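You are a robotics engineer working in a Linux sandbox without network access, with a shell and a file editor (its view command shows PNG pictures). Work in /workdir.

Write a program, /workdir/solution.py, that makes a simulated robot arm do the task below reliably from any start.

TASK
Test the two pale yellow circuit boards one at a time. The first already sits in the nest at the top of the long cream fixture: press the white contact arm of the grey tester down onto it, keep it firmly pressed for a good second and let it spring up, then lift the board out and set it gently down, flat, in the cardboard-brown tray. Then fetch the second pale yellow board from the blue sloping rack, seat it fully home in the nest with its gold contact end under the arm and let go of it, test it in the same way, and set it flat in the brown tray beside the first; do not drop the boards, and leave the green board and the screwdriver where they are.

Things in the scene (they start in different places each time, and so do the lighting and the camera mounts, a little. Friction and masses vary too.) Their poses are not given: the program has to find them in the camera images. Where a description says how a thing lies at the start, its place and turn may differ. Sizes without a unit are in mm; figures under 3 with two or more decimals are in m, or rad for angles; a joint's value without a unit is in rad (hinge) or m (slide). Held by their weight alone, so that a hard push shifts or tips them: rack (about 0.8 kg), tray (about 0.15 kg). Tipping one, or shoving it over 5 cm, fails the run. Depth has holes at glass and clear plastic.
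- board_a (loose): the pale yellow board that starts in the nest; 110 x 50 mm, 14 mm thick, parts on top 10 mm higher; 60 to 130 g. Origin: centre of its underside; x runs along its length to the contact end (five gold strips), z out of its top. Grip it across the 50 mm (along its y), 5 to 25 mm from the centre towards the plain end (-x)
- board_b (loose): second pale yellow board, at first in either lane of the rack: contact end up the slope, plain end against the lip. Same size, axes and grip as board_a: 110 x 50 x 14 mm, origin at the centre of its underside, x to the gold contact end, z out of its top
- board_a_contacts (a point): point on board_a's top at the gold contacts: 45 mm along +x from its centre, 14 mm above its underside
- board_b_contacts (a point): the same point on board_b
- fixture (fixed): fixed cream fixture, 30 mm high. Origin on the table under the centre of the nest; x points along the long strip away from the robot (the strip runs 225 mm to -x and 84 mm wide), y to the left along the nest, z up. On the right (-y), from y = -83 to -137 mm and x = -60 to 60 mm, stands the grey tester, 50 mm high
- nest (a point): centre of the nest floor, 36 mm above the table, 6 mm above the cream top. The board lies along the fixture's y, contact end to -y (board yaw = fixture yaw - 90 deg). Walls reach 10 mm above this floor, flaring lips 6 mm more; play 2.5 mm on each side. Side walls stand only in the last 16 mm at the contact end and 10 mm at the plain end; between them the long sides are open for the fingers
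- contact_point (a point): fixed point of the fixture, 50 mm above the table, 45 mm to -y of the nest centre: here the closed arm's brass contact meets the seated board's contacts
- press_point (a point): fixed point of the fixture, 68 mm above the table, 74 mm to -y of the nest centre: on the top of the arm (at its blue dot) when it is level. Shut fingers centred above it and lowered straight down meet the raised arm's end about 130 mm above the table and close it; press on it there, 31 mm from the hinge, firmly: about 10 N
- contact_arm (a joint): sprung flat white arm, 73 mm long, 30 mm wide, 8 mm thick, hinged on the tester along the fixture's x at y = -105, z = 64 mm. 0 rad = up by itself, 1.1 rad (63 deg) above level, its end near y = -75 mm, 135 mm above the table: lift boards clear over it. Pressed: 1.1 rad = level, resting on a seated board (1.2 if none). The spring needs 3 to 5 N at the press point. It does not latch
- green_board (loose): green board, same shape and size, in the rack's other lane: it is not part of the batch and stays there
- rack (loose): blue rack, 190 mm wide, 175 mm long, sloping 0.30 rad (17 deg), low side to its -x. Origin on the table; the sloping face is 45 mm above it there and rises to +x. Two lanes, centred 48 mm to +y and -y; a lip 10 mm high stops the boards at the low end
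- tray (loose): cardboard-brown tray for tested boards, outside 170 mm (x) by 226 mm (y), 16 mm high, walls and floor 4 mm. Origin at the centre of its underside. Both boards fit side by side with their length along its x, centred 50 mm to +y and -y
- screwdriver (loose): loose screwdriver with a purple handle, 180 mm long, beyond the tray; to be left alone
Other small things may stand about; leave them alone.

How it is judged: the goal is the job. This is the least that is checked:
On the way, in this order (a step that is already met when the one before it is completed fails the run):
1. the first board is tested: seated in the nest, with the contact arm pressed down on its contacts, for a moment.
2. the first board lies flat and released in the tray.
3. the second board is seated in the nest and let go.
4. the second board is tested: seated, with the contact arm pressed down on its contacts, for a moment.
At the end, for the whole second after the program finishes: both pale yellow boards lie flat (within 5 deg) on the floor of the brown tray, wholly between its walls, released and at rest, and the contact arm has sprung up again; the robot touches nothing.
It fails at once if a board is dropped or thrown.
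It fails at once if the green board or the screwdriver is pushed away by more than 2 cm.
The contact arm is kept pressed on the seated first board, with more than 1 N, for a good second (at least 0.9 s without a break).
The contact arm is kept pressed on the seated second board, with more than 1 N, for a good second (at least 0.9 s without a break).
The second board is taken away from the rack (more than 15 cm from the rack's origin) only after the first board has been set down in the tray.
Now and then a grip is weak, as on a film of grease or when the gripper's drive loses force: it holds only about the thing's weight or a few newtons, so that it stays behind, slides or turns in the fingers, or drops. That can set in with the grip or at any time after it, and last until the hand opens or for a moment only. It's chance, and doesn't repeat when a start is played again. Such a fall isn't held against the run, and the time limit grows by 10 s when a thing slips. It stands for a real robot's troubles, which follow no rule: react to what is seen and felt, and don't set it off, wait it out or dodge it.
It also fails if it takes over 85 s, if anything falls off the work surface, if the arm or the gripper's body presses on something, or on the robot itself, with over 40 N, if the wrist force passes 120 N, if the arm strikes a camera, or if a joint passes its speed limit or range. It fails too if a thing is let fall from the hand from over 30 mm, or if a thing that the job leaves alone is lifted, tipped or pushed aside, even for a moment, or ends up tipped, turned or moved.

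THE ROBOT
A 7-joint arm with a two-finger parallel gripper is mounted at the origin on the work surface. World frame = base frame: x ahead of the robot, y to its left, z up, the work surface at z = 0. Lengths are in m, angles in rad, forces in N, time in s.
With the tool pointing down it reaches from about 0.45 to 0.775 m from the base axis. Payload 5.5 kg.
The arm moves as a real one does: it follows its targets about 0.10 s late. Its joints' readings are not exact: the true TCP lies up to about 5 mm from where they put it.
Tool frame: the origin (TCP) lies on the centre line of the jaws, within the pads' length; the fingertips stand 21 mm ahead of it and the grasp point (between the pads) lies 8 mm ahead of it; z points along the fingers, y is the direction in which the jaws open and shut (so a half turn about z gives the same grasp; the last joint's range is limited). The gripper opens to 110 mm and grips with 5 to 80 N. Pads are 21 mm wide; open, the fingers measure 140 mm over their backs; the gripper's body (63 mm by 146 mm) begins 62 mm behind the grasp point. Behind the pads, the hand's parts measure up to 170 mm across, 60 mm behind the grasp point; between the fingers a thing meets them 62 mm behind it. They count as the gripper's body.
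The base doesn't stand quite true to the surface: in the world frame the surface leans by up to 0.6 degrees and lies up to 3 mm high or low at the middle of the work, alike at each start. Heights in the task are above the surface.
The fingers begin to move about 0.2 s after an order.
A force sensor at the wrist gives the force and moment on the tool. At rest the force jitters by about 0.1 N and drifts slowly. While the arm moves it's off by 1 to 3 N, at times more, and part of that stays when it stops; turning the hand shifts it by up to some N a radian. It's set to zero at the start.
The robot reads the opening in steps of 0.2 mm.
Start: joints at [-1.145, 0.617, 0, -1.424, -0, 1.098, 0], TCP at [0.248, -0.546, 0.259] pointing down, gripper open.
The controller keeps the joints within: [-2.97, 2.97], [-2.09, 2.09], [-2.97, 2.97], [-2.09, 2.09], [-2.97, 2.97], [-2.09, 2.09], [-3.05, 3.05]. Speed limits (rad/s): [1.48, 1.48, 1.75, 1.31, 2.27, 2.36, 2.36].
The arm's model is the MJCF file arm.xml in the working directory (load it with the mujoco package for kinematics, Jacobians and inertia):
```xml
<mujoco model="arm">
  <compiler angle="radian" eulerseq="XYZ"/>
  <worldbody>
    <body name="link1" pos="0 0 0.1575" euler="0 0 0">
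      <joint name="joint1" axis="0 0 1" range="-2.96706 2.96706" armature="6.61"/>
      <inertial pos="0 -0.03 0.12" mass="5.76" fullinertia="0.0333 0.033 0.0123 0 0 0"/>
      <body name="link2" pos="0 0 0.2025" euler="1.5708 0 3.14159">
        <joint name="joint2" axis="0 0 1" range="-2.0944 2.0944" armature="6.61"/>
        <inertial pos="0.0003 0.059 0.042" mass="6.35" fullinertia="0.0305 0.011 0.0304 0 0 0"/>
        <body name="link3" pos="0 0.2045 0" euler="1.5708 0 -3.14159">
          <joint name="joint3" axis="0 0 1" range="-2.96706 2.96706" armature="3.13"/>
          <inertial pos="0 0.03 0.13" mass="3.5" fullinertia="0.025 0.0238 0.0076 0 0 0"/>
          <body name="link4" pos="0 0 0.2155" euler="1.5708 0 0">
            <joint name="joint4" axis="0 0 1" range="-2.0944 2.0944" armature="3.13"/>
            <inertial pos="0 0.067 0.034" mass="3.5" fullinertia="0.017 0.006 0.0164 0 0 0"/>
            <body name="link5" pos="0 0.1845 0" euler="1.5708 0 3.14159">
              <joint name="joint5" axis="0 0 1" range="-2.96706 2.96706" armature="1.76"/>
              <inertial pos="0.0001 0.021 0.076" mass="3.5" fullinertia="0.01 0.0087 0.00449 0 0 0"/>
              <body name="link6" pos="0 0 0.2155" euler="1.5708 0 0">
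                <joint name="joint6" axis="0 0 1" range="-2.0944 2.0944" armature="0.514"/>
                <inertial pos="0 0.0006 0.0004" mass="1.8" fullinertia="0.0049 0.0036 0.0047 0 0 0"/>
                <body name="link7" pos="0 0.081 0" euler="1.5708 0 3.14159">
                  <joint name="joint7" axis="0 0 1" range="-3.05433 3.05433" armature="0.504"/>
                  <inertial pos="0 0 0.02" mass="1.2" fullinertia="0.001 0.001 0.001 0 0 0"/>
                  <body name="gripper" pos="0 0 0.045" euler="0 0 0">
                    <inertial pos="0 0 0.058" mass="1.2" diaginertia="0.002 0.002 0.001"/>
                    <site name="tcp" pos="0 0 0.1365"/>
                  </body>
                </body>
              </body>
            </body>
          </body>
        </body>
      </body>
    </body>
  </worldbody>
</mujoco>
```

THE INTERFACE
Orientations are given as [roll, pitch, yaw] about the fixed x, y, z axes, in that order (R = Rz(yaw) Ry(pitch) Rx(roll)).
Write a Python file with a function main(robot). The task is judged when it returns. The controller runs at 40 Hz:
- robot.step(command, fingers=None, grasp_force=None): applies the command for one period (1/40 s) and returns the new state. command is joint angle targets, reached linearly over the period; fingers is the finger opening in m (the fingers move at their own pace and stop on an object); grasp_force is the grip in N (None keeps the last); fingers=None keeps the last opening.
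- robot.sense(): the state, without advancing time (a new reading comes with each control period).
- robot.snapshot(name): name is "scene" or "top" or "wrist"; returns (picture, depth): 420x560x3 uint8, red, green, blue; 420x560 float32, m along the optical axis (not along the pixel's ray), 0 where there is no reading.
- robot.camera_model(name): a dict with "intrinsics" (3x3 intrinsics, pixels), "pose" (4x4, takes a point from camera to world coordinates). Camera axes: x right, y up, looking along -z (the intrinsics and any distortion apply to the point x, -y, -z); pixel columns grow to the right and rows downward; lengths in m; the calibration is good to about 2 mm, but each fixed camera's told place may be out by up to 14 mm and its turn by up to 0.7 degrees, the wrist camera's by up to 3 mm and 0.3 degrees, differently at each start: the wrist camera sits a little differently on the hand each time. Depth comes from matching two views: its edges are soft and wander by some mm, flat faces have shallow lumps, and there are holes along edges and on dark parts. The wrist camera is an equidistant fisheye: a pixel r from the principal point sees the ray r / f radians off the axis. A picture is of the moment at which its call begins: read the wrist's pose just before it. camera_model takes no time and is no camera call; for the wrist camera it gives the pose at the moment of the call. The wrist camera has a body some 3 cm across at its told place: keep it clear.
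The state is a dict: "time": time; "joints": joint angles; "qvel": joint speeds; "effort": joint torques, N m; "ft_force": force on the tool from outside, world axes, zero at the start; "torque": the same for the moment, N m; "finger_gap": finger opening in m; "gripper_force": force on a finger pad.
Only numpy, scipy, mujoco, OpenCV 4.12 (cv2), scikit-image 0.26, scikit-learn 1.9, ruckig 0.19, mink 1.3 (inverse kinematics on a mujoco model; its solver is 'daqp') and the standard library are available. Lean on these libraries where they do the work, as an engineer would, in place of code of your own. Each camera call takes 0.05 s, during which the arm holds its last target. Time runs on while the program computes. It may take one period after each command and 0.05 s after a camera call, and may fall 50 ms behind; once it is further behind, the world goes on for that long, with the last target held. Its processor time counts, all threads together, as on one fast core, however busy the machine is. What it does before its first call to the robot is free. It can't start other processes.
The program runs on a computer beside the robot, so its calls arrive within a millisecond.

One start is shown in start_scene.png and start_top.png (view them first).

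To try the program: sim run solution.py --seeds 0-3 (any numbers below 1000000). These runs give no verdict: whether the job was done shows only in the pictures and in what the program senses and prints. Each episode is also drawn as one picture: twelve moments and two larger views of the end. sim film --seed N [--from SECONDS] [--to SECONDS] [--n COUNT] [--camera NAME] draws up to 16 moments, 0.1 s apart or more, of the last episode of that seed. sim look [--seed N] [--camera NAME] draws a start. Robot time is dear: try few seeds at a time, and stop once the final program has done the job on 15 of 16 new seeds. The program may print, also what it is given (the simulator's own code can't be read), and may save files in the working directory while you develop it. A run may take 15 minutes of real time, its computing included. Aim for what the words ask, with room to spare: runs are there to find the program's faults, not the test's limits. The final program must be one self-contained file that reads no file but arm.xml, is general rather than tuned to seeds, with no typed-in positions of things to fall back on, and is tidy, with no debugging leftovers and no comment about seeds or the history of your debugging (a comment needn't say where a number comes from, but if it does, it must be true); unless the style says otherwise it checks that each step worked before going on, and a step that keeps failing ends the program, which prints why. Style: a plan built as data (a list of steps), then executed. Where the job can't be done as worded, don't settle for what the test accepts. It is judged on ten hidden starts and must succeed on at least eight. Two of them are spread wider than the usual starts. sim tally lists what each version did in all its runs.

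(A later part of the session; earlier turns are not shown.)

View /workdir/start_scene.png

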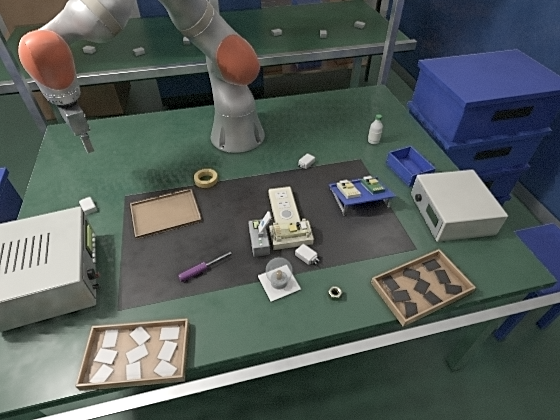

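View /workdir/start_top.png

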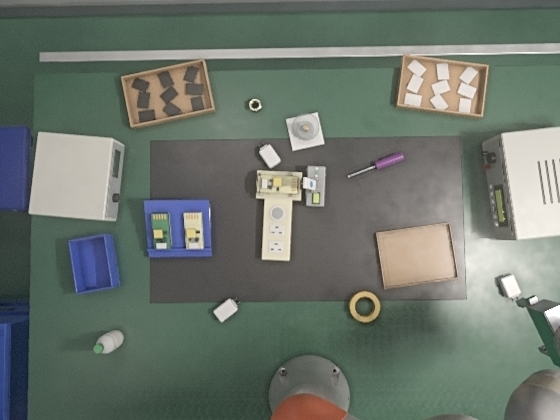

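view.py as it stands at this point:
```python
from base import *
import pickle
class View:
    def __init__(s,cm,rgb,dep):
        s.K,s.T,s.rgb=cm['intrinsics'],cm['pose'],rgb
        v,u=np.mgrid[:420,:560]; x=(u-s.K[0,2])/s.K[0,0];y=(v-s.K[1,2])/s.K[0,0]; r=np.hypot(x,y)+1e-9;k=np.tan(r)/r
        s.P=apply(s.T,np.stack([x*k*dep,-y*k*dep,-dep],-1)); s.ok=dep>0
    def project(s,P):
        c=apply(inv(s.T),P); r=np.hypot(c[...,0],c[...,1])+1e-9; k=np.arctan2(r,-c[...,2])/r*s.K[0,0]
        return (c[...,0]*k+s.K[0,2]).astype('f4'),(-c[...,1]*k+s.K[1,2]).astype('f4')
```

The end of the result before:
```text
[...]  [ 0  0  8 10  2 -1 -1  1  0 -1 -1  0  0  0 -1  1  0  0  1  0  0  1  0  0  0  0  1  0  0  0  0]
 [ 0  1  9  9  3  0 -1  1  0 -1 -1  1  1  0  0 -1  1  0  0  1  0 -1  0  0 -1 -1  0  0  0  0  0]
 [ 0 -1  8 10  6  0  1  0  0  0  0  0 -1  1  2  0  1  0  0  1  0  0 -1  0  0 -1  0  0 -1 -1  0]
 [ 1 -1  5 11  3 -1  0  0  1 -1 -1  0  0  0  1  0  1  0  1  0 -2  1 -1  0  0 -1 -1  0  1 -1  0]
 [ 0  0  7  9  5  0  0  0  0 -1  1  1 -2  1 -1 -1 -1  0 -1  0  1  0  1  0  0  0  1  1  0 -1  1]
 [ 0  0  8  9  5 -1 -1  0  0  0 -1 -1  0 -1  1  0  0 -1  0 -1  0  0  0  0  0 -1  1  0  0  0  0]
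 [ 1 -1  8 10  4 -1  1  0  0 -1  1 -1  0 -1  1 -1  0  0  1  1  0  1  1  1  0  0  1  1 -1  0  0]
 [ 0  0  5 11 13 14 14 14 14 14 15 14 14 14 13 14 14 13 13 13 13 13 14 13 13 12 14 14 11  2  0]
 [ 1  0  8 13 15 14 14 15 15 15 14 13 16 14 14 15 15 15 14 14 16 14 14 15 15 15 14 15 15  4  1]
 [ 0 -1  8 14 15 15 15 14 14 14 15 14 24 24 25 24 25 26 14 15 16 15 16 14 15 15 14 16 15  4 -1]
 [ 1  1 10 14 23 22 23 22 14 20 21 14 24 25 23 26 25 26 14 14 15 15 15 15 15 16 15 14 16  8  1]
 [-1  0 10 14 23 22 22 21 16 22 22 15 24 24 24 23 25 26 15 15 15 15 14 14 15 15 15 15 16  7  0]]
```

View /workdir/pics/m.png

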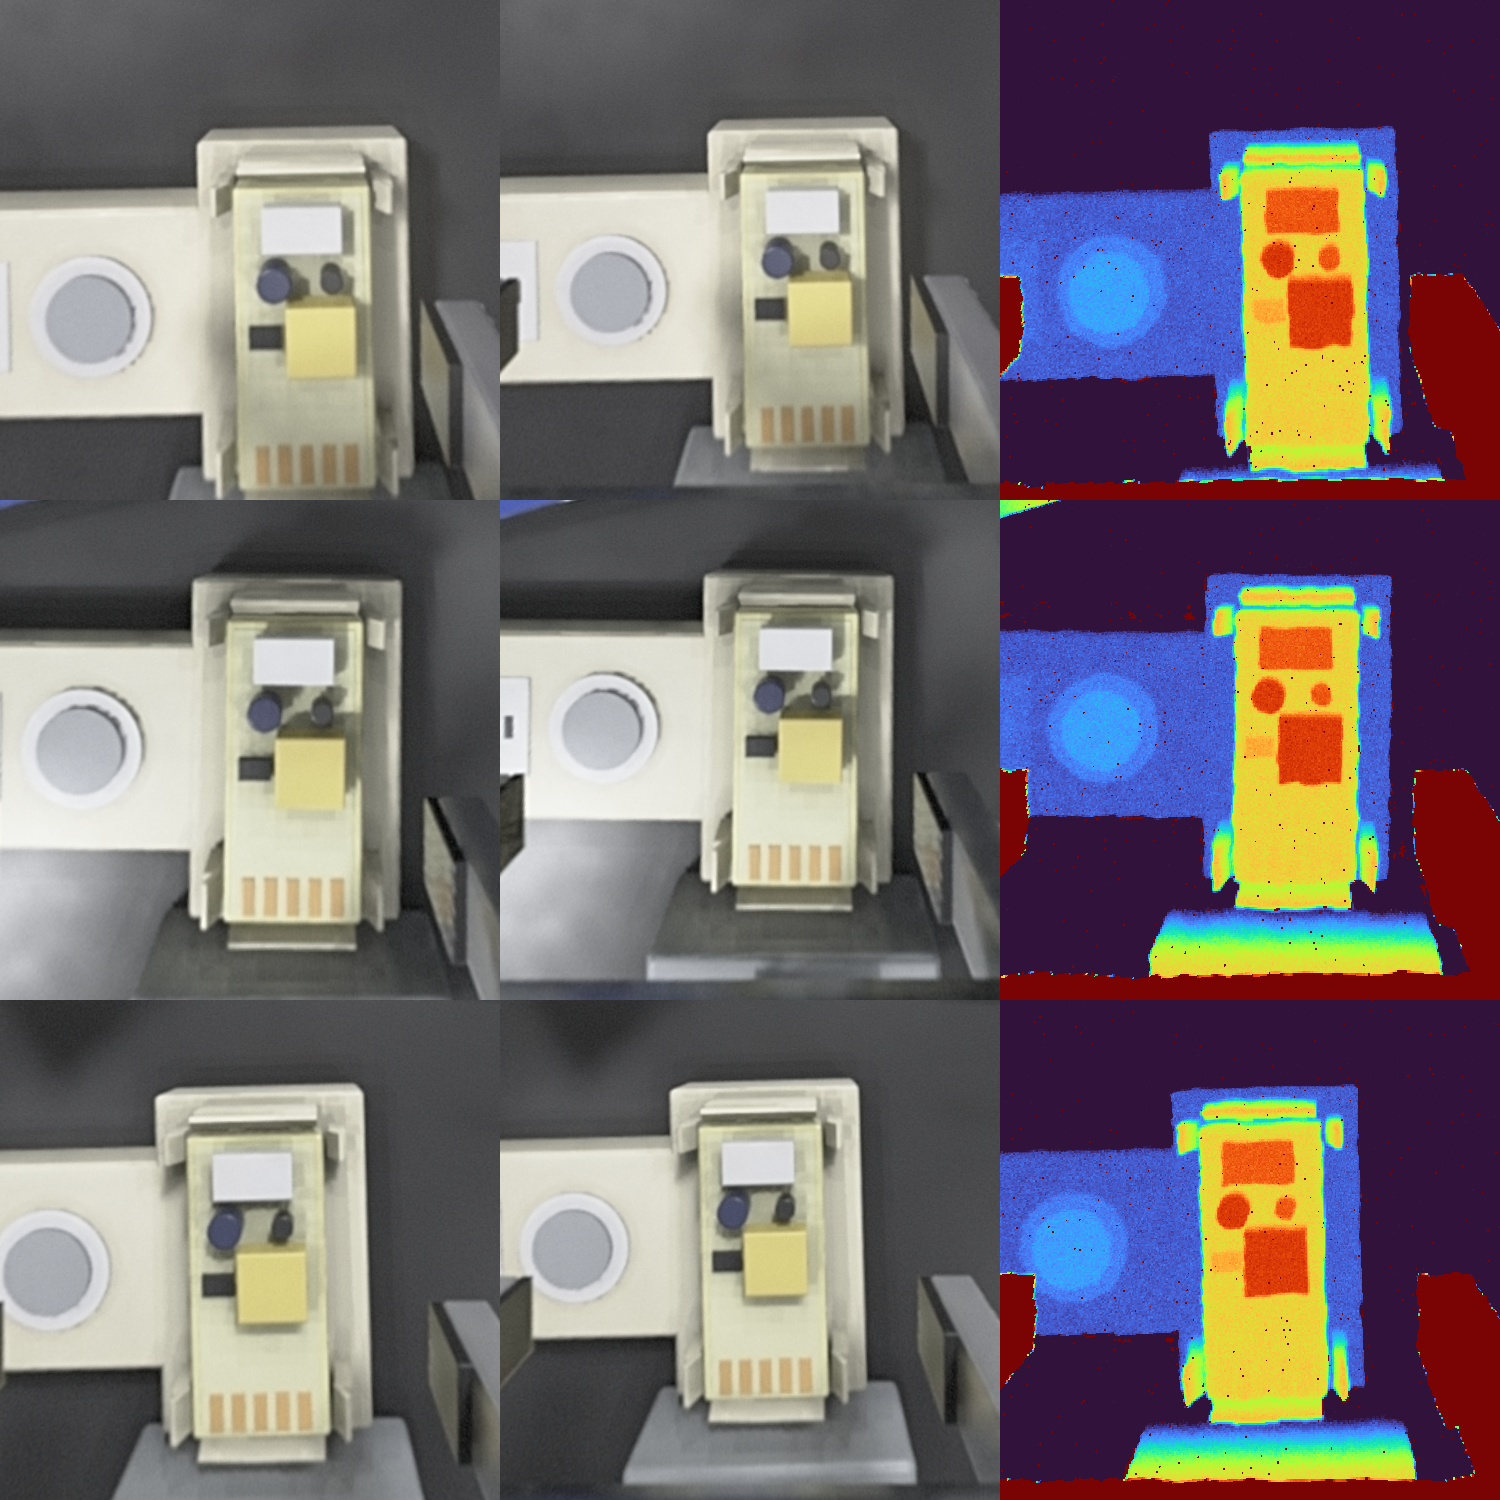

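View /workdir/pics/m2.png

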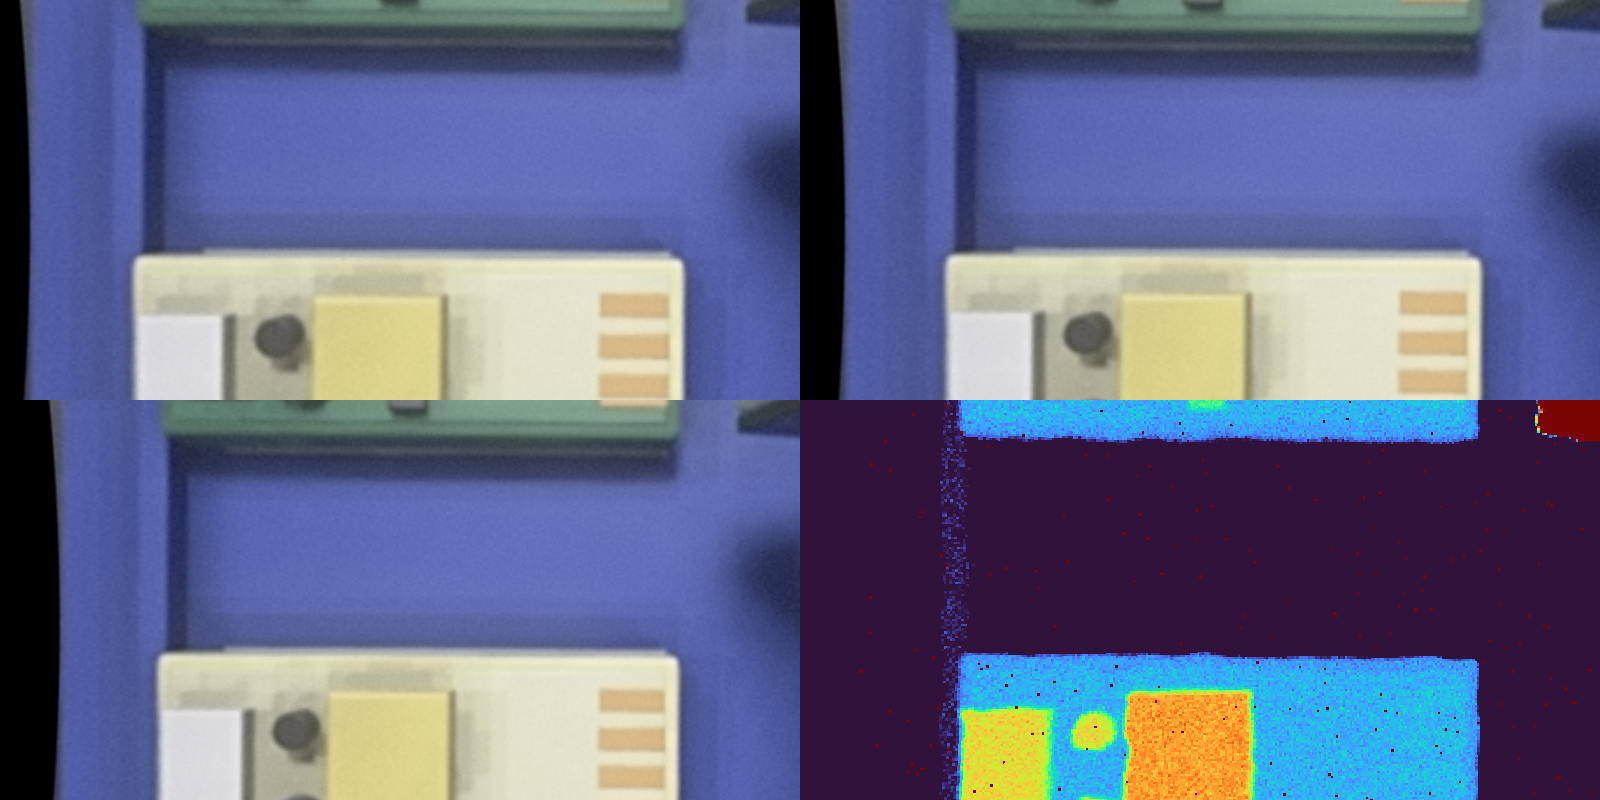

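```bash
cd /workdir; cat > t.py <<'E'
from view import *
from scipy.optimize import least_squares
import time
np.set_printoptions(linewidth=200,suppress=True,precision=1)
def sdf(B,P):
    q=np.maximum(B[:,None,::2]-P,P-B[:,None,1::2])
    return (np.linalg.norm(np.maximum(q,0),axis=2)+np.minimum(q.max(2),0)).min(0)
BOARD=np.array([[-55,55,-25,25,0,14],[-50,-33,-14,14,0,22],[-18,7,-6,18,0,24],[-29,-19,-16,-6,0,24],[-28,-21,6,13,0,21],[-9,-1,-20,-8,0,16]])*1e-3
FIX=np.array([[-225,0,-42,42,-20,30],[-38,38,-70,70,-20,30],[-60,60,-137,-83,-20,50],[-300,100,-200,120,-30,0]])*1e-3
def fit(B,P,T,sel):
    for s in(.003,.001):
        L=apply(inv(T),P);L=L[sel(L)];L=L[::len(L)//4000+1]
        r=least_squares(lambda x:sdf(B,apply(inv(pose(*x)),L)),np.zeros(6),loss='cauchy',f_scale=s,x_scale=[1,1,1,20,20,20])
        T=T@pose(*r.x)
    return T
def dims(B,L):
    L=L[::len(L)//20000+1]
    r=least_squares(lambda x:np.r_[sdf(B+x.reshape(-1,6),L),x*.3],np.zeros(B.size),loss='cauchy',f_scale=.001,max_nfev=25);print((B+r.x.reshape(-1,6))*1000)
def hm(L,x0,x1,y0,y1,c,z0,z1):
    i=((y1-L[:,1])/c).astype(int);j=((L[:,0]-x0)/c).astype(int);n,m=round((y1-y0)/c),round((x1-x0)/c);k=(i>=0)&(i<n)&(j>=0)&(j<m)
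    H=np.full((n,m),-1.);np.maximum.at(H,(i[k],j[k]),L[k,2]);I=cv2.applyColorMap(np.clip((H-z0)/(z1-z0)*255,0,255).astype('u1'),cv2.COLORMAP_TURBO);I[H<-.5]=0;return I
sb=lambda L:(abs(L[:,0])<.057)&(abs(L[:,1])<.028)&(L[:,2]>.004)&(L[:,2]<.032)
sf=lambda L:(L[:,0]>-.24)&(L[:,0]<.075)&(L[:,1]>-.15)&(L[:,1]<.085)&(L[:,2]<.055)&~((abs(L[:,0])<.035)&(abs(L[:,1])<.066))
LB=[];LF=[];LG=[]
for sd,o in ((1,(.002,-.022)),(8,(-.002,.001)),(2,(-.014,-.004))):
    sh,log,fix,rack,tray=pickle.load(open(f'd/w{sd}.pkl','rb'))
    for n in('nest19','nest13','nest09'):
        v=View(*sh[n][:3]);P=v.P[v.ok]
        F=fit(FIX,P,fix@pose(*o,.002),sf);B=fit(BOARD,P,F@pose(z=.036,yaw=-np.pi/2),sb);R=inv(F@pose(z=.036,yaw=-np.pi/2))@B
        print(sd,n,F[:3,3]*1000,Rotation.from_matrix(F[:3,:3]).as_euler('xyz',degrees=True),R[:3,3]*1000,Rotation.from_matrix(R[:3,:3]).as_euler('xyz',degrees=True))
        L=apply(inv(B),P);LB.append(L[sb(L)]);L=apply(inv(F),P);LF.append(L[L[:,2]<.065])
    v=View(*sh['tray'][:3]);L=apply(inv(sh['tray'][3]),v.P[v.ok]);L=L[(L[:,2]<.03)&(L[:,2]>-.02)&(abs(L[:,0])<.02)];LG.append(L)
    dims(np.array([[-10.5,10.5,55,70,-60,21],[-10.5,10.5,-70,-55,-60,21]])*1e-3,L)
LB=np.vstack(LB);LF=np.vstack(LF);dims(BOARD,LB);dims(FIX,LF[sf(LF)])
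cv2.imwrite('pics/m.png',np.vstack([hm(LF,-.24,.08,-.15,.09,.0005,.02,.065),cv2.resize(hm(LB,-.064,.064,-.03,.03,.0004,.01,.028),None,fx=2,fy=2)]+[hm(L[:,[1,2,0]]*[1,1,-1],-.08,.08,-.02,.03,.00025,-.015,.015) for L in LG]))
E
python t.py
```

View /workdir/pics/m.png

```text
1 nest19 [483.3 109.9   0.7] [-0.4 -0.3  6. ] [ 0.2 -2.7 -0. ] [-0.3 -0.3  0.1]
1 nest13 [483.8 110.5   0.9] [-0.4 -0.3  5.9] [-0.5 -2.  -0.1] [-0.3 -0.2  0.1]
1 nest09 [485.5 109.7   1.1] [-0.2 -0.3  5.5] [-1.3 -4.1 -0. ] [-0.3 -0.4  0.2]
[[ -9.6   9.3  58.2  78.2 -60.   27.4]
 [-10.1  15.8 -71.2 -52.5 -60.   28.4]]
8 nest19 [565.5  85.8   2.1] [-0.3 -0.5  0.2] [ 0.4 -2.4 -0.1] [-0.1 -0.3  0.7]
8 nest13 [566.3  86.2   2.2] [-0.3 -0.5  0.2] [ 0.3 -2.4 -0.1] [-0.2 -0.2  0.2]
8 nest09 [566.8  85.4   2.4] [-0.3 -0.6 -0.1] [-0.8 -3.5 -0.1] [-0.2 -0.3  0.2]
[[-10.4   8.8  57.3  78.8 -60.   25.9]
 [-10.3  17.  -69.7 -53.5 -60.   27.5]]
2 nest19 [609.6   3.1   2.6] [-0.3 -0.4 11.4] [ 0.6 -3.3 -0.2] [-0.2 -0.3  0.2]
2 nest13 [609.6   3.5   2.5] [-0.4 -0.4 11.4] [ 0.4 -3.1 -0.3] [-0.2 -0.3 -0.2]
2 nest09 [610.3   2.1   2.6] [-0.3 -0.5 10.8] [-1.1 -3.3 -0.2] [-0.3 -0.4  0.1]
[[ -9.1   9.5  55.5  77.6 -60.   27.1]
 [ -9.1  10.6 -71.7 -54.7 -60.   28. ]]
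[[-55.3  55.9 -26.   24.6  -0.   14.1]
 [-50.5 -33.3 -15.   14.    0.   21.7]
 [-16.5  10.1  -6.7  18.   -0.   23.6]
 [-30.  -17.4 -16.1  -4.5  -0.   23.7]
 [-28.1 -19.1   5.9  13.6   0.   21.8]
 [ -6.4   2.1 -20.1  -8.2   0.   17. ]]
[[-228.     0.   -43.5   42.2  -20.    29.7]
 [ -46.5   39.7  -76.7   69.2  -20.    29.4]
 [ -62.2   58.8 -144.6  -82.9  -20.    49.5]
 [-300.   100.  -200.   120.   -30.     0.2]]
```

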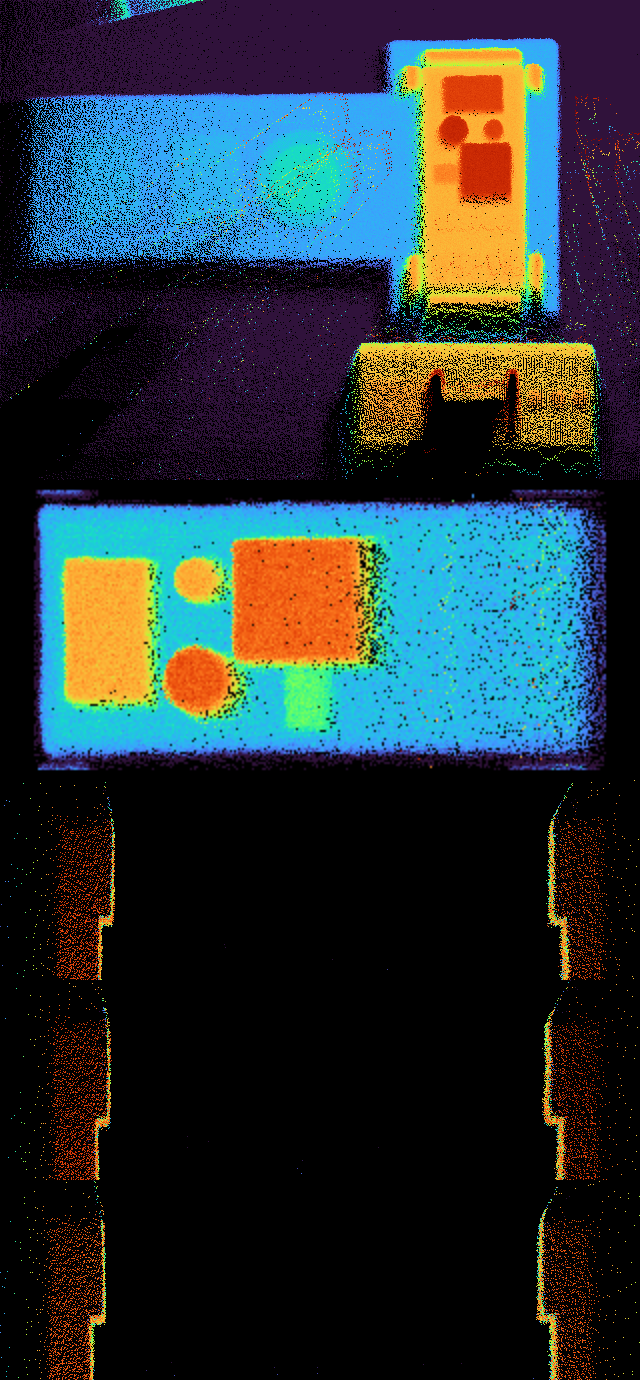

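```bash
cd /workdir; cat > solution.py <<'E'
"""Test two circuit boards in a fixture and lay them in a tray.

The top camera gives rough places. Exact poses come from fitting box models to the
wrist camera's points, and every contact is made under force control. The job is
the list PLAN at the end of the file. Poses are 4x4 matrices; units are m, rad, N, s.
"""
import cv2
import mujoco
import numpy as np
from numpy.linalg import inv, norm
from ruckig import InputParameter, Ruckig, Trajectory
from scipy.optimize import least_squares
from scipy.spatial.transform import Rotation

cv2.setNumThreads(1)


class StepFailed(Exception):
    """A step's check failed; the message says how."""


# ---------------------------------------------------------------- geometry

def pose(x=0.0, y=0.0, z=0.0, roll=0.0, pitch=0.0, yaw=0.0):
    T = np.eye(4)
    T[:3, :3] = Rotation.from_euler("xyz", [roll, pitch, yaw]).as_matrix()
    T[:3, 3] = x, y, z
    return T


def apply(T, points):
    return np.asarray(points) @ T[:3, :3].T + T[:3, 3]


def yaw_of(T):
    """Heading, read from the y axis so that it holds at any pitch."""
    return np.arctan2(-T[0, 1], T[1, 1])


def tilt_of(T):
    return np.arccos(np.clip(T[2, 2], -1, 1))


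def turn_between(A, B):
    return Rotation.from_matrix(B[:3, :3] @ A[:3, :3].T).as_rotvec()


def at_height(T, z):
    return pose(z=z - T[2, 3]) @ T


def boxes(*rows):
    """A solid made of boxes, each given as (x0, x1, y0, y1, z0, z1) in mm."""
    return np.array(rows, np.float32) / 1000


def distance(solid, points):
    """Signed distance of each point from the solid."""
    p = np.ascontiguousarray(points.T, np.float32)
    gaps = np.maximum(solid[:, ::2, None] - p, p - solid[:, 1::2, None])
    return (norm(np.maximum(gaps, 0), axis=1) + np.minimum(gaps.max(1), 0)).min(0).astype(float)


def within(box, points):
    return np.all((points > box[::2]) & (points < box[1::2]), axis=-1)


# ---------------------------------------------------------------- the things

BOARD = boxes((-55, 55, -25, 25, 0, 14),
              (-17, 9, -6, 18, 0, 24),        # yellow block
              (-51, -33, -14, 14, 0, 22),     # white plug
              (-30, -18, -16, -4, 0, 24),     # capacitors
              (-28, -20, 6, 14, 0, 22),
              (-7, 2, -20, -8, 0, 17))        # chip
BOARD_ZONE, = boxes((-57, 57, -27, 27, 6, 32))
BLOCK_TOP = np.array([-0.004, 0.006, 0.024])

TABLE = (-400, 400, -400, 400, -50, 0)
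FIXTURE = boxes((-225, 0, -42, 42, -20, 30),     # strip
                (-43, 43, -70, 70, -20, 30),     # head
                (-60, 60, -137, -83, -20, 50),   # tester
                (-25, 25, -55, 55, 0, 50),       # the board in the nest
                TABLE)
FIXTURE_ZONE, = boxes((-240, 75, -150, 85, -10, 56))

TRAY = boxes((-85, 85, -113, 113, -20, 4),
             (-85, -81, -113, 113, 0, 16), (81, 85, -113, 113, 0, 16),
             (-85, 85, -113, -109, 0, 16), (-85, 85, 109, 113, 0, 16),
             TABLE)
TRAY_ZONE, = boxes((-100, 100, -128, 128, -10, 22))

RACK_SLOPE = 0.30
RACK = boxes(*[(x, x + 6, -95, 95, 0, 45 + (x + 3) * np.tan(RACK_SLOPE)) for x in range(-84, 84, 6)])
RACK_ZONE, = boxes((-100, 100, -110, 110, -10, 100))

SEAT = pose(z=0.036, yaw=-np.pi / 2)            # a seated board, in the fixture's frame
PRESS_POINT = pose(x=0.074, z=0.032)            # in a seated board's frame
SLOTS = {"far slot": -0.05, "near slot": 0.05}  # along the tray's y

# The hand always has its x along the board's x, which keeps its camera at the plain
# end, away from the contact arm.
DOWN = pose(roll=np.pi)
FINGERTIP = 0.021
GRIP = pose(x=-0.010, z=FINGERTIP + 0.002) @ DOWN
CAMERA_SIDE = 0.023
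OPENING = 0.072
GRIP_FORCE = 40.0
PRESS_FORCE = 11.5
PRESS_TIME = 1.4
CLEAR_HEIGHT = 0.19                             # TCP height at which a held board clears the contact arm
TRIES = 4


def hand_over(T, height=CLEAR_HEIGHT):
    """The upright hand pose above T, with the camera on T's centre line."""
    return pose(*T[:2, 3], height, yaw=yaw_of(T)) @ pose(-0.01, -CAMERA_SIDE) @ DOWN


# ---------------------------------------------------------------- motion

DT = 1 / 40
JOINT_RANGE = np.array([2.97, 2.09, 2.97, 2.09, 2.97, 2.09, 3.05])
JOINT_MARGIN = np.array([0.1, 0.05, 0.1, 0.04, 0.1, 0.05, 0.2])
JOINT_SPEED = np.array([1.48, 1.48, 1.75, 1.31, 2.27, 2.36, 2.36])


def profile(start, goal, speed, accel):
    """Jerk-limited positions from rest to rest, one per control period."""
    request, path = InputParameter(len(start)), Trajectory(len(start))
    request.current_position, request.target_position = list(start), list(goal)
    request.max_velocity, request.max_acceleration = list(speed), list(accel)
    request.max_jerk = [8 * a for a in accel]
    Ruckig(len(start)).calculate(request, path)
    times = np.arange(1, int(path.duration / DT) + 2) * DT
    return [np.array(path.at_time(min(t, path.duration))[0]) for t in times]


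class Arm:
    def __init__(self, robot):
        self.model = mujoco.MjModel.from_xml_path("arm.xml")
        self.data = mujoco.MjData(self.model)
        self.robot = robot
        self.state = robot.sense()
        self.q = np.array(self.state["joints"])

    def fk(self, q):
        self.data.qpos[:] = q
        mujoco.mj_kinematics(self.model, self.data)
        T = np.eye(4)
        T[:3, :3], T[:3, 3] = self.data.site_xmat[0].reshape(3, 3), self.data.site_xpos[0]
        return T

    def ik(self, T, q, margin=0.01):
        """Joints near q that put the TCP at T with joint 3 held, or None."""
        q, jacobian, free = np.array(q), np.zeros((6, 7)), [0, 1, 3, 4, 5, 6]
        for _ in range(30):
            now = self.fk(q)
            error = np.r_[T[:3, 3] - now[:3, 3], turn_between(now, T)]
            if np.abs(error).max() < 2e-6:
                return q if np.all(np.abs(q) < JOINT_RANGE - margin) else None
            mujoco.mj_comPos(self.model, self.data)
            mujoco.mj_jacSite(self.model, self.data, jacobian[:3], jacobian[3:], 0)
            change = np.linalg.lstsq(jacobian[:, free], error, rcond=1e-3)[0]
            q[free] += change / max(1.0, np.abs(change).max() / 0.4)
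        return None

    def posture_for(self, poses):
        """Joints for the first pose from which the rest can be reached in turn, or None."""
        first = poses[0]
        bearing = np.arctan2(first[1, 3], first[0, 3])
        spin = (bearing - yaw_of(first)) % (2 * np.pi)
        options = [(elbow, wrist) for elbow in (0, 0.3, -0.3, 0.6, -0.6)
                   for wrist in (spin, spin - 2 * np.pi) if abs(wrist) < 3.5]
        for elbow, wrist in sorted(options, key=lambda o: 4 * abs(o[0]) + abs(o[1] - self.q[6])):
            chain = [np.array([bearing, 0.6, elbow, -1.5, 0, 1.0, wrist])]
            for T in poses:
                chain.append(self.ik(T, chain[-1], JOINT_MARGIN))
                if chain[-1] is None:
                    break
            else:
                return chain[1]
        return None

    @property
    def target(self):
        return self.fk(self.q)

    @property
    def tcp(self):
        return self.fk(self.state["joints"])

    @property
    def force(self):
        return np.array(self.state["ft_force"])

    @property
    def gap(self):
        return self.state["finger_gap"]

    def step(self, q, **hand):
        self.q = q
        self.state = self.robot.step(q, **hand)

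    def step_to(self, T):
        """Go to a pose close by, taking more than one period if the joints need it."""
        start, q = self.q, self.ik(T, self.q)
        if q is None:
            raise StepFailed("the path leaves the arm's reach")
        periods = int(np.max(np.abs(q - start) / (0.8 * JOINT_SPEED * DT))) + 1
        for joints in np.linspace(start, q, periods + 1)[1:]:
            self.step(joints)

    def wait(self, seconds):
        for _ in range(round(seconds / DT)):
            self.step(self.q)

    def order_fingers(self, opening, force=GRIP_FORCE):
        self.step(self.q, fingers=opening, grasp_force=force)

    def move_fingers(self, opening):
        """Order an opening and wait until the fingers are there or have stopped."""
        self.order_fingers(opening)
        gaps = []
        while abs(self.gap - opening) > 0.001 and len(gaps) < 3 / DT:
            self.step(self.q)
            gaps.append(self.gap)
            if len(gaps) > 0.45 / DT and np.ptp(gaps[-6:]) < 0.0003:
                break

    def travel(self, *poses, each=lambda: None):
        """Swing to the first pose, in a posture that suits the others too."""
        goal = self.posture_for(poses)
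        if goal is None:
            raise StepFailed("the place is out of the arm's reach")
        for q in profile(self.q, goal, 0.75 * JOINT_SPEED, 1.8 * JOINT_SPEED):
            self.step(q)
            each()

    def line(self, goal, speed=0.25, until=lambda: False):
        """Move straight to goal. Returns True if `until` stopped the move."""
        start = self.target
        shift, turn = goal[:3, 3] - start[:3, 3], turn_between(start, goal)
        length = max(norm(shift), 0.2 * norm(turn), 1e-5)
        for share, in profile([0], [1], [speed / length], [1.0 / length]):
            T = pose(*(start[:3, 3] + share * shift))
            T[:3, :3] = Rotation.from_rotvec(share * turn).as_matrix() @ start[:3, :3]
            self.step_to(T)
            if until():
                return True
        return False

    def rise(self, height=CLEAR_HEIGHT):
        if self.target[2, 3] < height - 0.002:
            self.line(at_height(self.target, height))


# ---------------------------------------------------------------- vision

class Cloud:
    """World points with their hue, saturation and value."""

    def __init__(self, points, hsv):
        self.points, self.hsv = points, hsv

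    def coloured(self, hues, saturation):
        hue = self.hsv[:, 0]
        return (hue >= hues[0]) & (hue <= hues[1]) & (self.hsv[:, 1] >= saturation)


class Camera:
    def __init__(self, robot, name):
        self.robot, self.name = robot, name
        self.correction = np.eye(4)
        K = robot.camera_model(name)["intrinsics"]
        rows, columns = np.mgrid[:420, :560]
        x, y = (columns - K[0][2]) / K[0][0], (rows - K[1][2]) / K[1][1]
        if name == "wrist":
            angle = np.hypot(x, y) + 1e-9
            x, y = x * np.tan(angle) / angle, y * np.tan(angle) / angle
        self.rays = np.stack([x, -y, -np.ones_like(x)], -1)

    @property
    def pose(self):
        return np.array(self.robot.camera_model(self.name)["pose"]) @ self.correction

    def cloud(self):
        T = self.pose
        picture, depth = self.robot.snapshot(self.name)
        seen = depth > 0
        return Cloud(apply(T, self.rays[seen] * depth[seen, None]),
                     cv2.cvtColor(picture, cv2.COLOR_RGB2HSV)[seen])


def plane_through(points, tolerances):
    """Coefficients of the plane z = a x + b y + c that most of the points lie on."""
    A = np.c_[points[:, :2], np.ones(len(points))]
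    plane = np.array([0, 0, np.median(points[:, 2])])
    for tolerance in tolerances:
        near = np.abs(A @ plane - points[:, 2]) < tolerance
        plane = np.linalg.lstsq(A[near], points[near, 2], rcond=None)[0]
    return plane


def heights(cloud):
    """Each point's height above the table, cut off at the height of the rack."""
    low = cloud.points[np.abs(cloud.points[:, 2]) < 0.04][::15]
    a, b, c = plane_through(low, (0.02, 0.01, 0.005))
    return np.clip(cloud.points @ [-a, -b, 1] - c, 0, 0.075)


def brownness(cloud):
    """The height of the tray's floor for low brown points, zero for the rest."""
    return TRAY[0, 5] * (cloud.coloured((4, 21), 35) & (heights(cloud) < 0.025))


def search(solid, zone, points, values, frame, reach, yaws, cell):
    """Slide and turn the solid's height map over a map of `values` about `frame`.

    Returns the best pose and its correlation.
    """
    radius = int(np.hypot(np.abs(zone[:2]).max(), np.abs(zone[2:4]).max()) / cell) + 1
    half = (np.array(reach) / cell).astype(int) + radius
    index = np.round(apply(inv(frame), points)[:, :2] / cell).astype(int) + half
    shape = 2 * half + 1
    inside = np.all((index >= 0) & (index < shape), axis=1)
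    flat = np.ravel_multi_index(index[inside].T, shape)
    total, count = (cv2.GaussianBlur(np.bincount(flat, w, shape.prod()).reshape(shape), (3, 3), 0.5)
                    for w in (values[inside], np.ones(len(flat))))
    image = (total / np.maximum(count, 1e-6)).astype(np.float32)

    x, y = np.mgrid[-radius:radius + 1, -radius:radius + 1] * cell
    best = (np.inf, None)
    for yaw in yaws:
        u, v = x * np.cos(yaw) + y * np.sin(yaw), y * np.cos(yaw) - x * np.sin(yaw)
        mask, *covers = [((u > b[0]) & (u <= b[1]) & (v > b[2]) & (v <= b[3])).astype(np.float32)
                         for b in (zone, *solid)]
        template = np.max(covers * solid[:, 5, None, None], axis=0)
        misfit = cv2.matchTemplate(image, template, cv2.TM_SQDIFF, mask=mask) / np.sum(template ** 2)
        spot = np.array(np.unravel_index(misfit.argmin(), misfit.shape))
        if misfit.min() < best[0]:
            best = misfit.min(), frame @ pose(*(spot + radius - half) * cell, yaw=yaw)
    return best[1], 1 - best[0]


def refine(solid, zone, points, T, scales=(0.003, 0.001), count=3000):
    """Adjust pose T until the points in the zone lie on the solid's surface."""
    for scale in scales:
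        local = apply(inv(T), points)
        local = local[within(zone, local)]
        if len(local) < 100:
            break
        local = local[::len(local) // count + 1]

        def residual(x):
            return distance(solid, apply(pose(*x), local))

        def jacobian(x):
            moved = apply(pose(*x), local)
            here = distance(solid, moved)
            normals = np.stack([distance(solid, moved + d) - here for d in 1e-4 * np.eye(3)], 1) / 1e-4
            return np.c_[normals, np.cross(moved, normals)]

        fit = least_squares(residual, np.zeros(6), jacobian, loss="soft_l1", f_scale=scale / 2,
                            x_scale=[0.005] * 3 + [0.1] * 3, ftol=1e-4, gtol=None, max_nfev=20)
        T = T @ inv(pose(*fit.x))
    return T


def board_score(cloud, T):
    """How well a pale board at T explains the points: its worst face's share that fits."""
    local = apply(inv(T), cloud.points)
    on = within(BOARD[0] + [0.002, -0.002, 0.002, -0.002, -0.05, 0.018], local)
    local, hsv = local[on], cloud.hsv[on]
    if len(local) < 300 or Cloud(local, hsv).coloured((55, 95), 40).mean() > 0.2:
        return 0.0
    shares = [np.mean(np.abs(distance(BOARD, local)) < 0.002)]
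    for part in BOARD[1:3]:
        top = local[within(part + [0.002, -0.002, 0.002, -0.002, -0.05, 0.01], local), 2]
        shares.append(np.sum(np.abs(top - part[5]) < 0.002) / max(len(top), 60))
    return min(shares)


def board_guesses(cloud):
    """Likely board poses, one for each patch that could be a board's yellow block."""
    yellow = cloud.points[cloud.coloured((21, 33), 75)]
    for _ in range(6):
        if len(yellow) < 60:
            return
        sample = yellow[::len(yellow) // 300 + 1]
        centre = sample[np.argmax((norm(sample[:, None] - sample, axis=2) < 0.016).sum(1))]
        near = norm(yellow - centre, axis=1) < 0.022
        patch, yellow = yellow[near], yellow[~near]
        if len(patch) < 60:
            continue
        for _ in range(4):
            centre = patch.mean(0)
            normal = np.linalg.eigh(np.cov(patch.T))[1][:, 0]
            off = np.abs((patch - centre) @ normal)
            patch = patch[off <= max(0.0015, np.quantile(off, 0.85))]
        face = pose(*centre)
        face[:3, :3] = Rotation.align_vectors([normal * np.sign(normal[2])], [[0, 0, 1]])[0].as_matrix()
        around = cloud.points[::5][norm(cloud.points[::5] - centre, axis=1) < 0.06]
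        turns = [face @ pose(yaw=yaw) @ pose(*-BLOCK_TOP) for yaw in np.radians(range(0, 360, 10))]
        yield max(turns, key=lambda T: np.sum(np.abs(distance(BOARD, apply(inv(T), around))) < 0.003))


def find_boards(cloud, expected, radius):
    """Yield the pale boards within `radius` of pose `expected`, trying that pose first."""
    near = norm(cloud.points - expected[:3, 3], axis=1) < radius + 0.07
    cloud = Cloud(cloud.points[near], cloud.hsv[near])
    for guesses in ([expected], board_guesses(cloud)):
        for guess in guesses:
            T = refine(BOARD, BOARD_ZONE, cloud.points, guess, (0.004, 0.002, 0.001), 2000)
            if norm(T[:3, 3] - expected[:3, 3]) < radius and board_score(cloud, T) > 0.8:
                yield T


# ---------------------------------------------------------------- the job

class Job:
    def __init__(self, robot):
        self.arm = Arm(robot)
        self.top, self.wrist = Camera(robot, "top"), Camera(robot, "wrist")
        self.things = {}    # poses of the fixture, the rack and the tray
        self.boards = {}    # where each board was last known to be

    def place(self, name):
        """The pose of a board lying in the nest or in a slot of the tray."""
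        if name == "nest":
            return self.things["fixture"] @ SEAT
        return self.things["tray"] @ pose(0, SLOTS[name], TRAY[0, 5], yaw=np.pi)

    def lies_in(self, board, place):
        off = inv(self.place(place)) @ self.boards[board]
        if place == "nest":
            return np.all(np.abs(off[:3, 3]) < [0.004, 0.004, 0.002]) and tilt_of(off) < 0.035
        corners = apply(off, [(x, y, 0) for x in BOARD[0, :2] for y in BOARD[0, 2:4]])
        return np.all(np.abs(corners) < [0.076, 0.045, 0.005]) and tilt_of(off) < 0.05

    # Looking

    def view(self):
        """The wrist camera's points, taken at rest, without those on the hand."""
        self.arm.wait(0.2)
        cloud = self.wrist.cloud()
        x, y, z = apply(inv(self.arm.tcp), cloud.points).T
        fingers = (np.abs(x) < 0.014) & (np.abs(np.abs(y) - self.arm.gap / 2 - 0.009) < 0.01) & (z < 0.023)
        keep = ~fingers & (z > -0.05)
        return Cloud(cloud.points[keep], cloud.hsv[keep])

    def view_from_above(self, T, height=CLEAR_HEIGHT):
        hand = hand_over(T, height)
        radius = norm(hand[:2, 3])
        hand[:2, 3] *= np.clip(radius, 0.43, 0.76) / radius
        self.arm.rise()
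        self.arm.travel(hand)
        return self.view()

    def match(self, name, cloud, frame, reach, yaws, cell):
        solid, zone, measure = {"fixture": (FIXTURE, FIXTURE_ZONE, heights),
                                "rack": (RACK, RACK_ZONE, heights),
                                "tray": (TRAY[:1], TRAY_ZONE, brownness)}[name]
        T, score = search(solid, zone, cloud.points, measure(cloud), frame, reach, np.radians(yaws), cell)
        if score < 0.55:
            raise StepFailed(f"the {name} is not to be seen")
        return T

    def match_closely(self, name, cloud):
        return self.match(name, cloud, self.things[name], (0.07, 0.07), range(-8, 9, 2), 0.003)

    def spot(self, board, cloud, radius):
        """Update the board's pose from the points. Returns whether it was seen."""
        others = [T for name, T in self.boards.items() if name != board]
        for T in find_boards(cloud, self.boards[board], radius):
            if all(norm(T[:3, 3] - other[:3, 3]) > 0.012 for other in others):
                self.boards[board] = T
                return True
        return False

    def find_again(self, board):
        """Search for a board that is not where it should be, from two sides."""
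        self.arm.move_fingers(OPENING)
        self.arm.rise()
        self.arm.order_fingers(0.11)
        for height, turn in ((0.2, 0), (0.3, np.pi / 2)):
            last = self.boards[board]
            cloud = self.view_from_above(pose(*last[:3, 3], yaw=yaw_of(last) + turn) @ pose(0.04), height)
            if self.spot(board, cloud, 0.4):
                return
        raise StepFailed(f"board {board} is not to be seen lying face up")

    # Handling

    def holding(self):
        return abs(self.arm.gap - 0.05) < 0.004

    def hold_on(self, board):
        """Look at the board in the hand. Returns the hand's pose in the board's frame."""
        if not (self.holding() and self.spot(board, self.view(), 0.07) and self.holding()):
            raise StepFailed(f"board {board} slipped out of the hand")
        return inv(self.boards[board]) @ self.arm.tcp

    def pick(self, board):
        """Grip the board and lift it just clear. Returns the grip as seen."""
        arm, lying = self.arm, self.boards[board]
        # Close to the base the hand cannot lean as far as a sloping board does.
        for lean in (0, 0.1, 0.2, 0.3, 0.4, -0.15, -0.3):
            grip = pose(*GRIP[:2, 3], 0.002 + 0.01 * abs(lean), pitch=lean) @ pose(z=FINGERTIP) @ DOWN
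            grasp, near = lying @ grip, lying @ pose(z=0.028) @ grip
            path = [at_height(near, CLEAR_HEIGHT), near, grasp]
            if arm.posture_for(path) is not None:
                break
        arm.order_fingers(OPENING)
        arm.travel(*path)
        arm.line(near)
        arm.move_fingers(OPENING)
        arm.wait(0.1)
        rest = arm.force
        if arm.line(grasp, 0.05, until=lambda: norm(arm.force - rest) > 10):
            short = norm(arm.tcp[:3, 3] - grasp[:3, 3])
            arm.step_to(pose(z=0.001) @ arm.tcp)
            if short > 0.004:
                raise StepFailed(f"the fingers met something on the way to board {board}")
        arm.move_fingers(0.0)
        if not self.holding():
            raise StepFailed(f"the fingers did not close across board {board}")
        arm.line(near, 0.08)
        self.boards[board] = near @ inv(grip)
        seen = self.hold_on(board)
        if norm(seen[:3, 3] - grip[:3, 3]) > 0.006 or norm(turn_between(seen, grip)) > 0.1:
            self.lower(grasp)
            raise StepFailed(f"board {board} slipped as it was lifted")
        return seen

    def lower(self, goal):
        """Ease down to goal until the hand is borne up, giving way to side forces."""
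        arm = self.arm
        up, rest = np.array([0, 0, 1.0]), arm.force
        offset = arm.target[:3, 3] - goal[:3, 3]
        slant = offset[:2] / max(offset[2], 0.01)
        height, aside, speed, borne = offset[2], np.zeros(2), 0.0, 0
        for _ in range(round(5 / DT)):
            force = arm.force - rest
            side = norm(force[:2])
            if side > 2.5:
                aside += force[:2] / side * min(0.002 * (side - 2.5), 0.01) * DT
            if force @ up > 3:
                speed = np.clip(0.001 * (5 - force @ up), -0.01, 0.002)
            else:
                speed = min(speed + 0.3 * DT, np.clip(3 * (height - 0.001), 0.006, 0.04))
            height -= speed * DT
            borne = borne + 1 if force @ up > 3 else 0
            if borne >= (3 if height < 0.003 else 20) or height < -0.005:
                break
            arm.step_to(pose(*(slant * max(height, 0) + aside), height) @ goal)
        return height

    def carry(self, board, grip, goal):
        """Bring the held board to just above goal. Returns the grip as seen there."""
        arm = self.arm

        def track():
            if self.holding():
                self.boards[board] = arm.tcp @ inv(grip)

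        # Going up and coming down, the board keeps back from the raised contact arm.
        back = pose(x=-0.02)
        arm.line(at_height(arm.target @ inv(grip) @ back @ grip, CLEAR_HEIGHT)
                 if self.over_nest() else at_height(arm.target, CLEAR_HEIGHT), until=track)
        above = goal @ pose(z=0.024)
        if self.holding():
            arm.travel(at_height(goal @ back @ grip, CLEAR_HEIGHT), goal @ grip, each=track)
        grip = self.hold_on(board)
        arm.line(above @ grip, until=track)
        grip = self.hold_on(board)
        arm.line(above @ grip, until=track)
        return grip

    def over_nest(self):
        return norm(self.arm.tcp[:2, 3] - self.place("nest")[:2, 3]) < 0.05

    # Steps of the plan

    def centre_camera(self):
        """Correct the wrist camera's sideways error by the sight of the open pads."""
        tool, camera = self.arm.tcp, self.wrist.pose
        x, y, z = apply(inv(tool), self.wrist.cloud().points).T
        pads = [y[(np.abs(x) < 0.007) & (np.abs(z - 0.007) < 0.008) & (np.abs(y - side * self.arm.gap / 2) < 0.007)]
                for side in (-1, 1)]
        if min(map(len, pads)) < 20:
            raise StepFailed("the wrist camera does not see both pads")
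        error = np.mean([np.median(pad) for pad in pads])
        self.wrist.correction = inv(camera) @ pose(*-error * tool[:3, 1]) @ camera

    def survey(self):
        """Find the fixture, the rack and the tray roughly, anywhere in front of the robot."""
        cloud = self.top.cloud()
        for name in ("fixture", "rack", "tray"):
            self.things[name] = self.match(name, cloud, pose(x=0.5), (0.3, 0.6), range(-80, 81, 5), 0.007)

    def measure_tray(self):
        cloud = self.view_from_above(self.things["tray"] @ pose(x=-0.03, yaw=np.pi))
        self.things["tray"] = refine(TRAY, TRAY_ZONE, cloud.points, self.match_closely("tray", cloud))

    def measure_nest(self, board):
        cloud = self.view_from_above(self.place("nest"))
        self.things["fixture"] = self.match_closely("fixture", cloud)
        cloud = self.view_from_above(self.place("nest"), 0.15)
        self.things["fixture"] = refine(FIXTURE, FIXTURE_ZONE, cloud.points, self.things["fixture"], count=8000)
        self.boards[board] = self.place("nest")
        if not (self.spot(board, cloud, 0.02) and self.lies_in(board, "nest")):
            raise StepFailed(f"board {board} is not seen seated in the nest")

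    def find_on_rack(self, board):
        self.arm.order_fingers(0.11)
        cloud = self.view_from_above(self.things["rack"] @ pose(x=0.03))
        rack = self.match_closely("rack", cloud)
        for lane in (-0.048, 0.048):
            self.boards[board] = rack @ pose(z=0.045, pitch=-RACK_SLOPE) @ pose(-0.012, lane)
            if self.spot(board, cloud, 0.03):
                return
        raise StepFailed("there is no pale board on the rack")

    def test(self, board):
        """Press the contact arm on the seated board, hold it there and let it spring up."""
        arm = self.arm
        # The wide fingertips cover the press point with their near edge kept off the hinge.
        pressed = self.place("nest") @ PRESS_POINT @ pose(x=-0.003, z=FINGERTIP) @ DOWN
        above = pose(z=0.085) @ pressed
        arm.order_fingers(0.0)
        arm.rise(above[2, 3])
        arm.travel(above, pressed)
        arm.move_fingers(0.0)
        arm.wait(0.15)
        rest = arm.force
        arm.line(pose(z=0.007) @ pressed, 0.08, until=lambda: norm(arm.force - rest) > 20)
        height, held = arm.target[2, 3] - pressed[2, 3], 0.0
        for _ in range(round(6 / DT)):
            push = (arm.force - rest)[2]
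            height -= np.clip(0.001 * (PRESS_FORCE - push), -0.01, 0.008) * DT
            arm.step_to(pose(z=height) @ pressed)
            level = abs(arm.tcp[2, 3] - pressed[2, 3]) < 0.005
            held = held + DT if level and push > 0.8 * PRESS_FORCE else 0.0
            if held >= PRESS_TIME or height < -0.01:
                break
        arm.line(above, 0.12)
        arm.order_fingers(OPENING)
        if held < PRESS_TIME:
            raise StepFailed("the contact arm could not be held firmly down")
        arm.line(hand_over(self.place("nest") @ pose(x=0.07)))
        arm.move_fingers(OPENING)
        cloud = self.view()
        raised_end, = boxes((-20, 20, -100, -55, 110, 145))
        if within(raised_end, apply(inv(self.things["fixture"]), cloud.points)).sum() < 100:
            raise StepFailed("the contact arm did not spring up")
        if not (self.spot(board, cloud, 0.02) and self.lies_in(board, "nest")):
            raise StepFailed(f"board {board} is no longer seen seated")

    def transfer(self, board, place):
        """Move the board from wherever it lies to the nest or a slot, and let go."""
        arm, goal = self.arm, self.place(place)
        if self.lies_in(board, place):
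            return
        grip = self.carry(board, self.pick(board), goal)
        arm.wait(0.1)
        self.lower(goal @ grip)
        self.boards[board] = arm.tcp @ inv(grip)
        arm.move_fingers(OPENING)
        arm.rise(goal[2, 3] + 0.11)
        if not (self.spot(board, self.view(), 0.05) and self.lies_in(board, place)):
            raise StepFailed(f"board {board} does not lie flat in the {place}")

    def withdraw(self):
        self.arm.rise()


# Each step is (action, arguments, what to do with the board before another try).
PLAN = [
    (Job.centre_camera, (), None),
    (Job.survey, (), None),
    (Job.measure_tray, (), None),
    (Job.measure_nest, ("A",), None),
    (Job.test, ("A",), None),
    (Job.transfer, ("A", "far slot"), Job.find_again),
    (Job.find_on_rack, ("B",), None),
    (Job.transfer, ("B", "nest"), Job.find_again),
    (Job.test, ("B",), None),
    (Job.transfer, ("B", "near slot"), Job.find_again),
    (Job.withdraw, (), None),
]


def main(robot):
    job = Job(robot)
    for action, arguments, recover in PLAN:
        title = f"{action.__name__}({', '.join(arguments)})"
        for attempt in range(TRIES):
            try:
                if attempt and recover:
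                    recover(job, arguments[0])
                action(job, *arguments)
                break
            except StepFailed as reason:
                print(f"{title}, try {attempt + 1}: {reason}")
        else:
            print(f"Stopped: {title} keeps failing.")
            return
    print("Both boards are tested and lie in the tray.")
E
cat > dbg_tail.py <<'E'

import pickle, time as _t
np.set_printoptions(precision=1,suppress=True,linewidth=200)
def _p(T): return f"{T[:3,3]*1000}{Rotation.from_matrix(T[:3,:3]).as_euler('xyz',degrees=True)}"
LOG=[];SH=[];TXT=[];J=[]
def say(*a): TXT.append('%.1f '%J[0].arm.state['time']+' '.join(map(str,a)))
def wrap(o,n,f):
    g=o[n] if isinstance(o,dict) else getattr(o,n)
    def w(*a,**k):
        r=g(*a,**k); f(r,*a); return r
    w.__name__=n
    o.__setitem__(n,w) if isinstance(o,dict) else setattr(o,n,w)
wrap(Job,'__init__',lambda r,s,*a:J.append(s))
wrap(Arm,'step',lambda r,s,*a:LOG.append(np.r_[s.state['time'],s.tcp[:3,3],s.target[:3,3],s.force,s.state['torque'],s.gap,s.state['gripper_force']]))
wrap(globals(),'search',lambda r,*a:say('search',_p(r[0]),'%.2f'%r[1]))
wrap(globals(),'board_score',lambda r,c,T:say('  score %.2f'%r,_p(T)))
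wrap(Job,'hold_on',lambda r,*a:say('grip',_p(r@DOWN)))
wrap(Job,'lower',lambda r,s,g,*a:say('lower',(s.arm.tcp-g)[:3,3]*1000))
wrap(Job,'lies_in',lambda r,s,b,p:say('lies',b,p,r,_p(inv(s.place(p))@s.boards[b])))
class R:
    def __init__(s,r): s.r=r; s.sense=r.sense; s.camera_model=r.camera_model
    def step(s,q,**k): return s.r.step(q,**INJECT(k))
    def snapshot(s,n):
        cm=s.r.camera_model(n); o=s.r.snapshot(n); SH.append((J[0].arm.state['time'],n,cm,*o,J[0].arm.tcp,J[0].arm.gap)); return o
INJECT=lambda k:k
_main=main; _print=print
def print(*a): say(*a); _print(TXT[-1])
def main(robot):
    try: _main(R(robot))
    finally:
        tag='%d'%(SH[1][2]['pose'][0,3]*1e6); _print('tag',tag)
        open(f'd/r{tag}.txt','w').write('\n'.join(TXT)+'\n'); pickle.dump((np.array(LOG),SH,J[0].things),open(f'd/r{tag}.pkl','wb'))
E
cat solution.py dbg_tail.py > dbg.py; sim run dbg.py --seeds 1-1; cat d/r429469.txt
```

```text
seed 1: stopped at 6.12 s: the force at the wrist passed 120 N (6.12 s, 0.47 s of it while the program computed)
  peaks (forces smoothed over 0.04 s; joint_speed as a share of its limit): {'wrist_N': 124.35, 'joint_speed': 0.75}
  printed:
    tag 429469
seed 1 drawn, picture: /workdir/pics/film_13_1.png
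1 run
0.0 search [479. 133.   0.][0. 0. 5.] 0.88
0.0 search [381. 427.   0.][ 0.  0. 35.] 0.89
0.0 search [ 563. -315.    0.][0. 0. 0.] 0.92
1.8 search [ 569. -342.    0.][ 0.  0. -2.] 0.90
3.4 search [480.6 115.1   0. ][0. 0. 7.] 0.79
4.1   score 1.00 [483.7 110.6  36.6][  0.2  -0.7 -84.1]
4.1 lies A nest True [ 0.2 -0.1 -0.1][-0.1 -0.3 -0.1]
```

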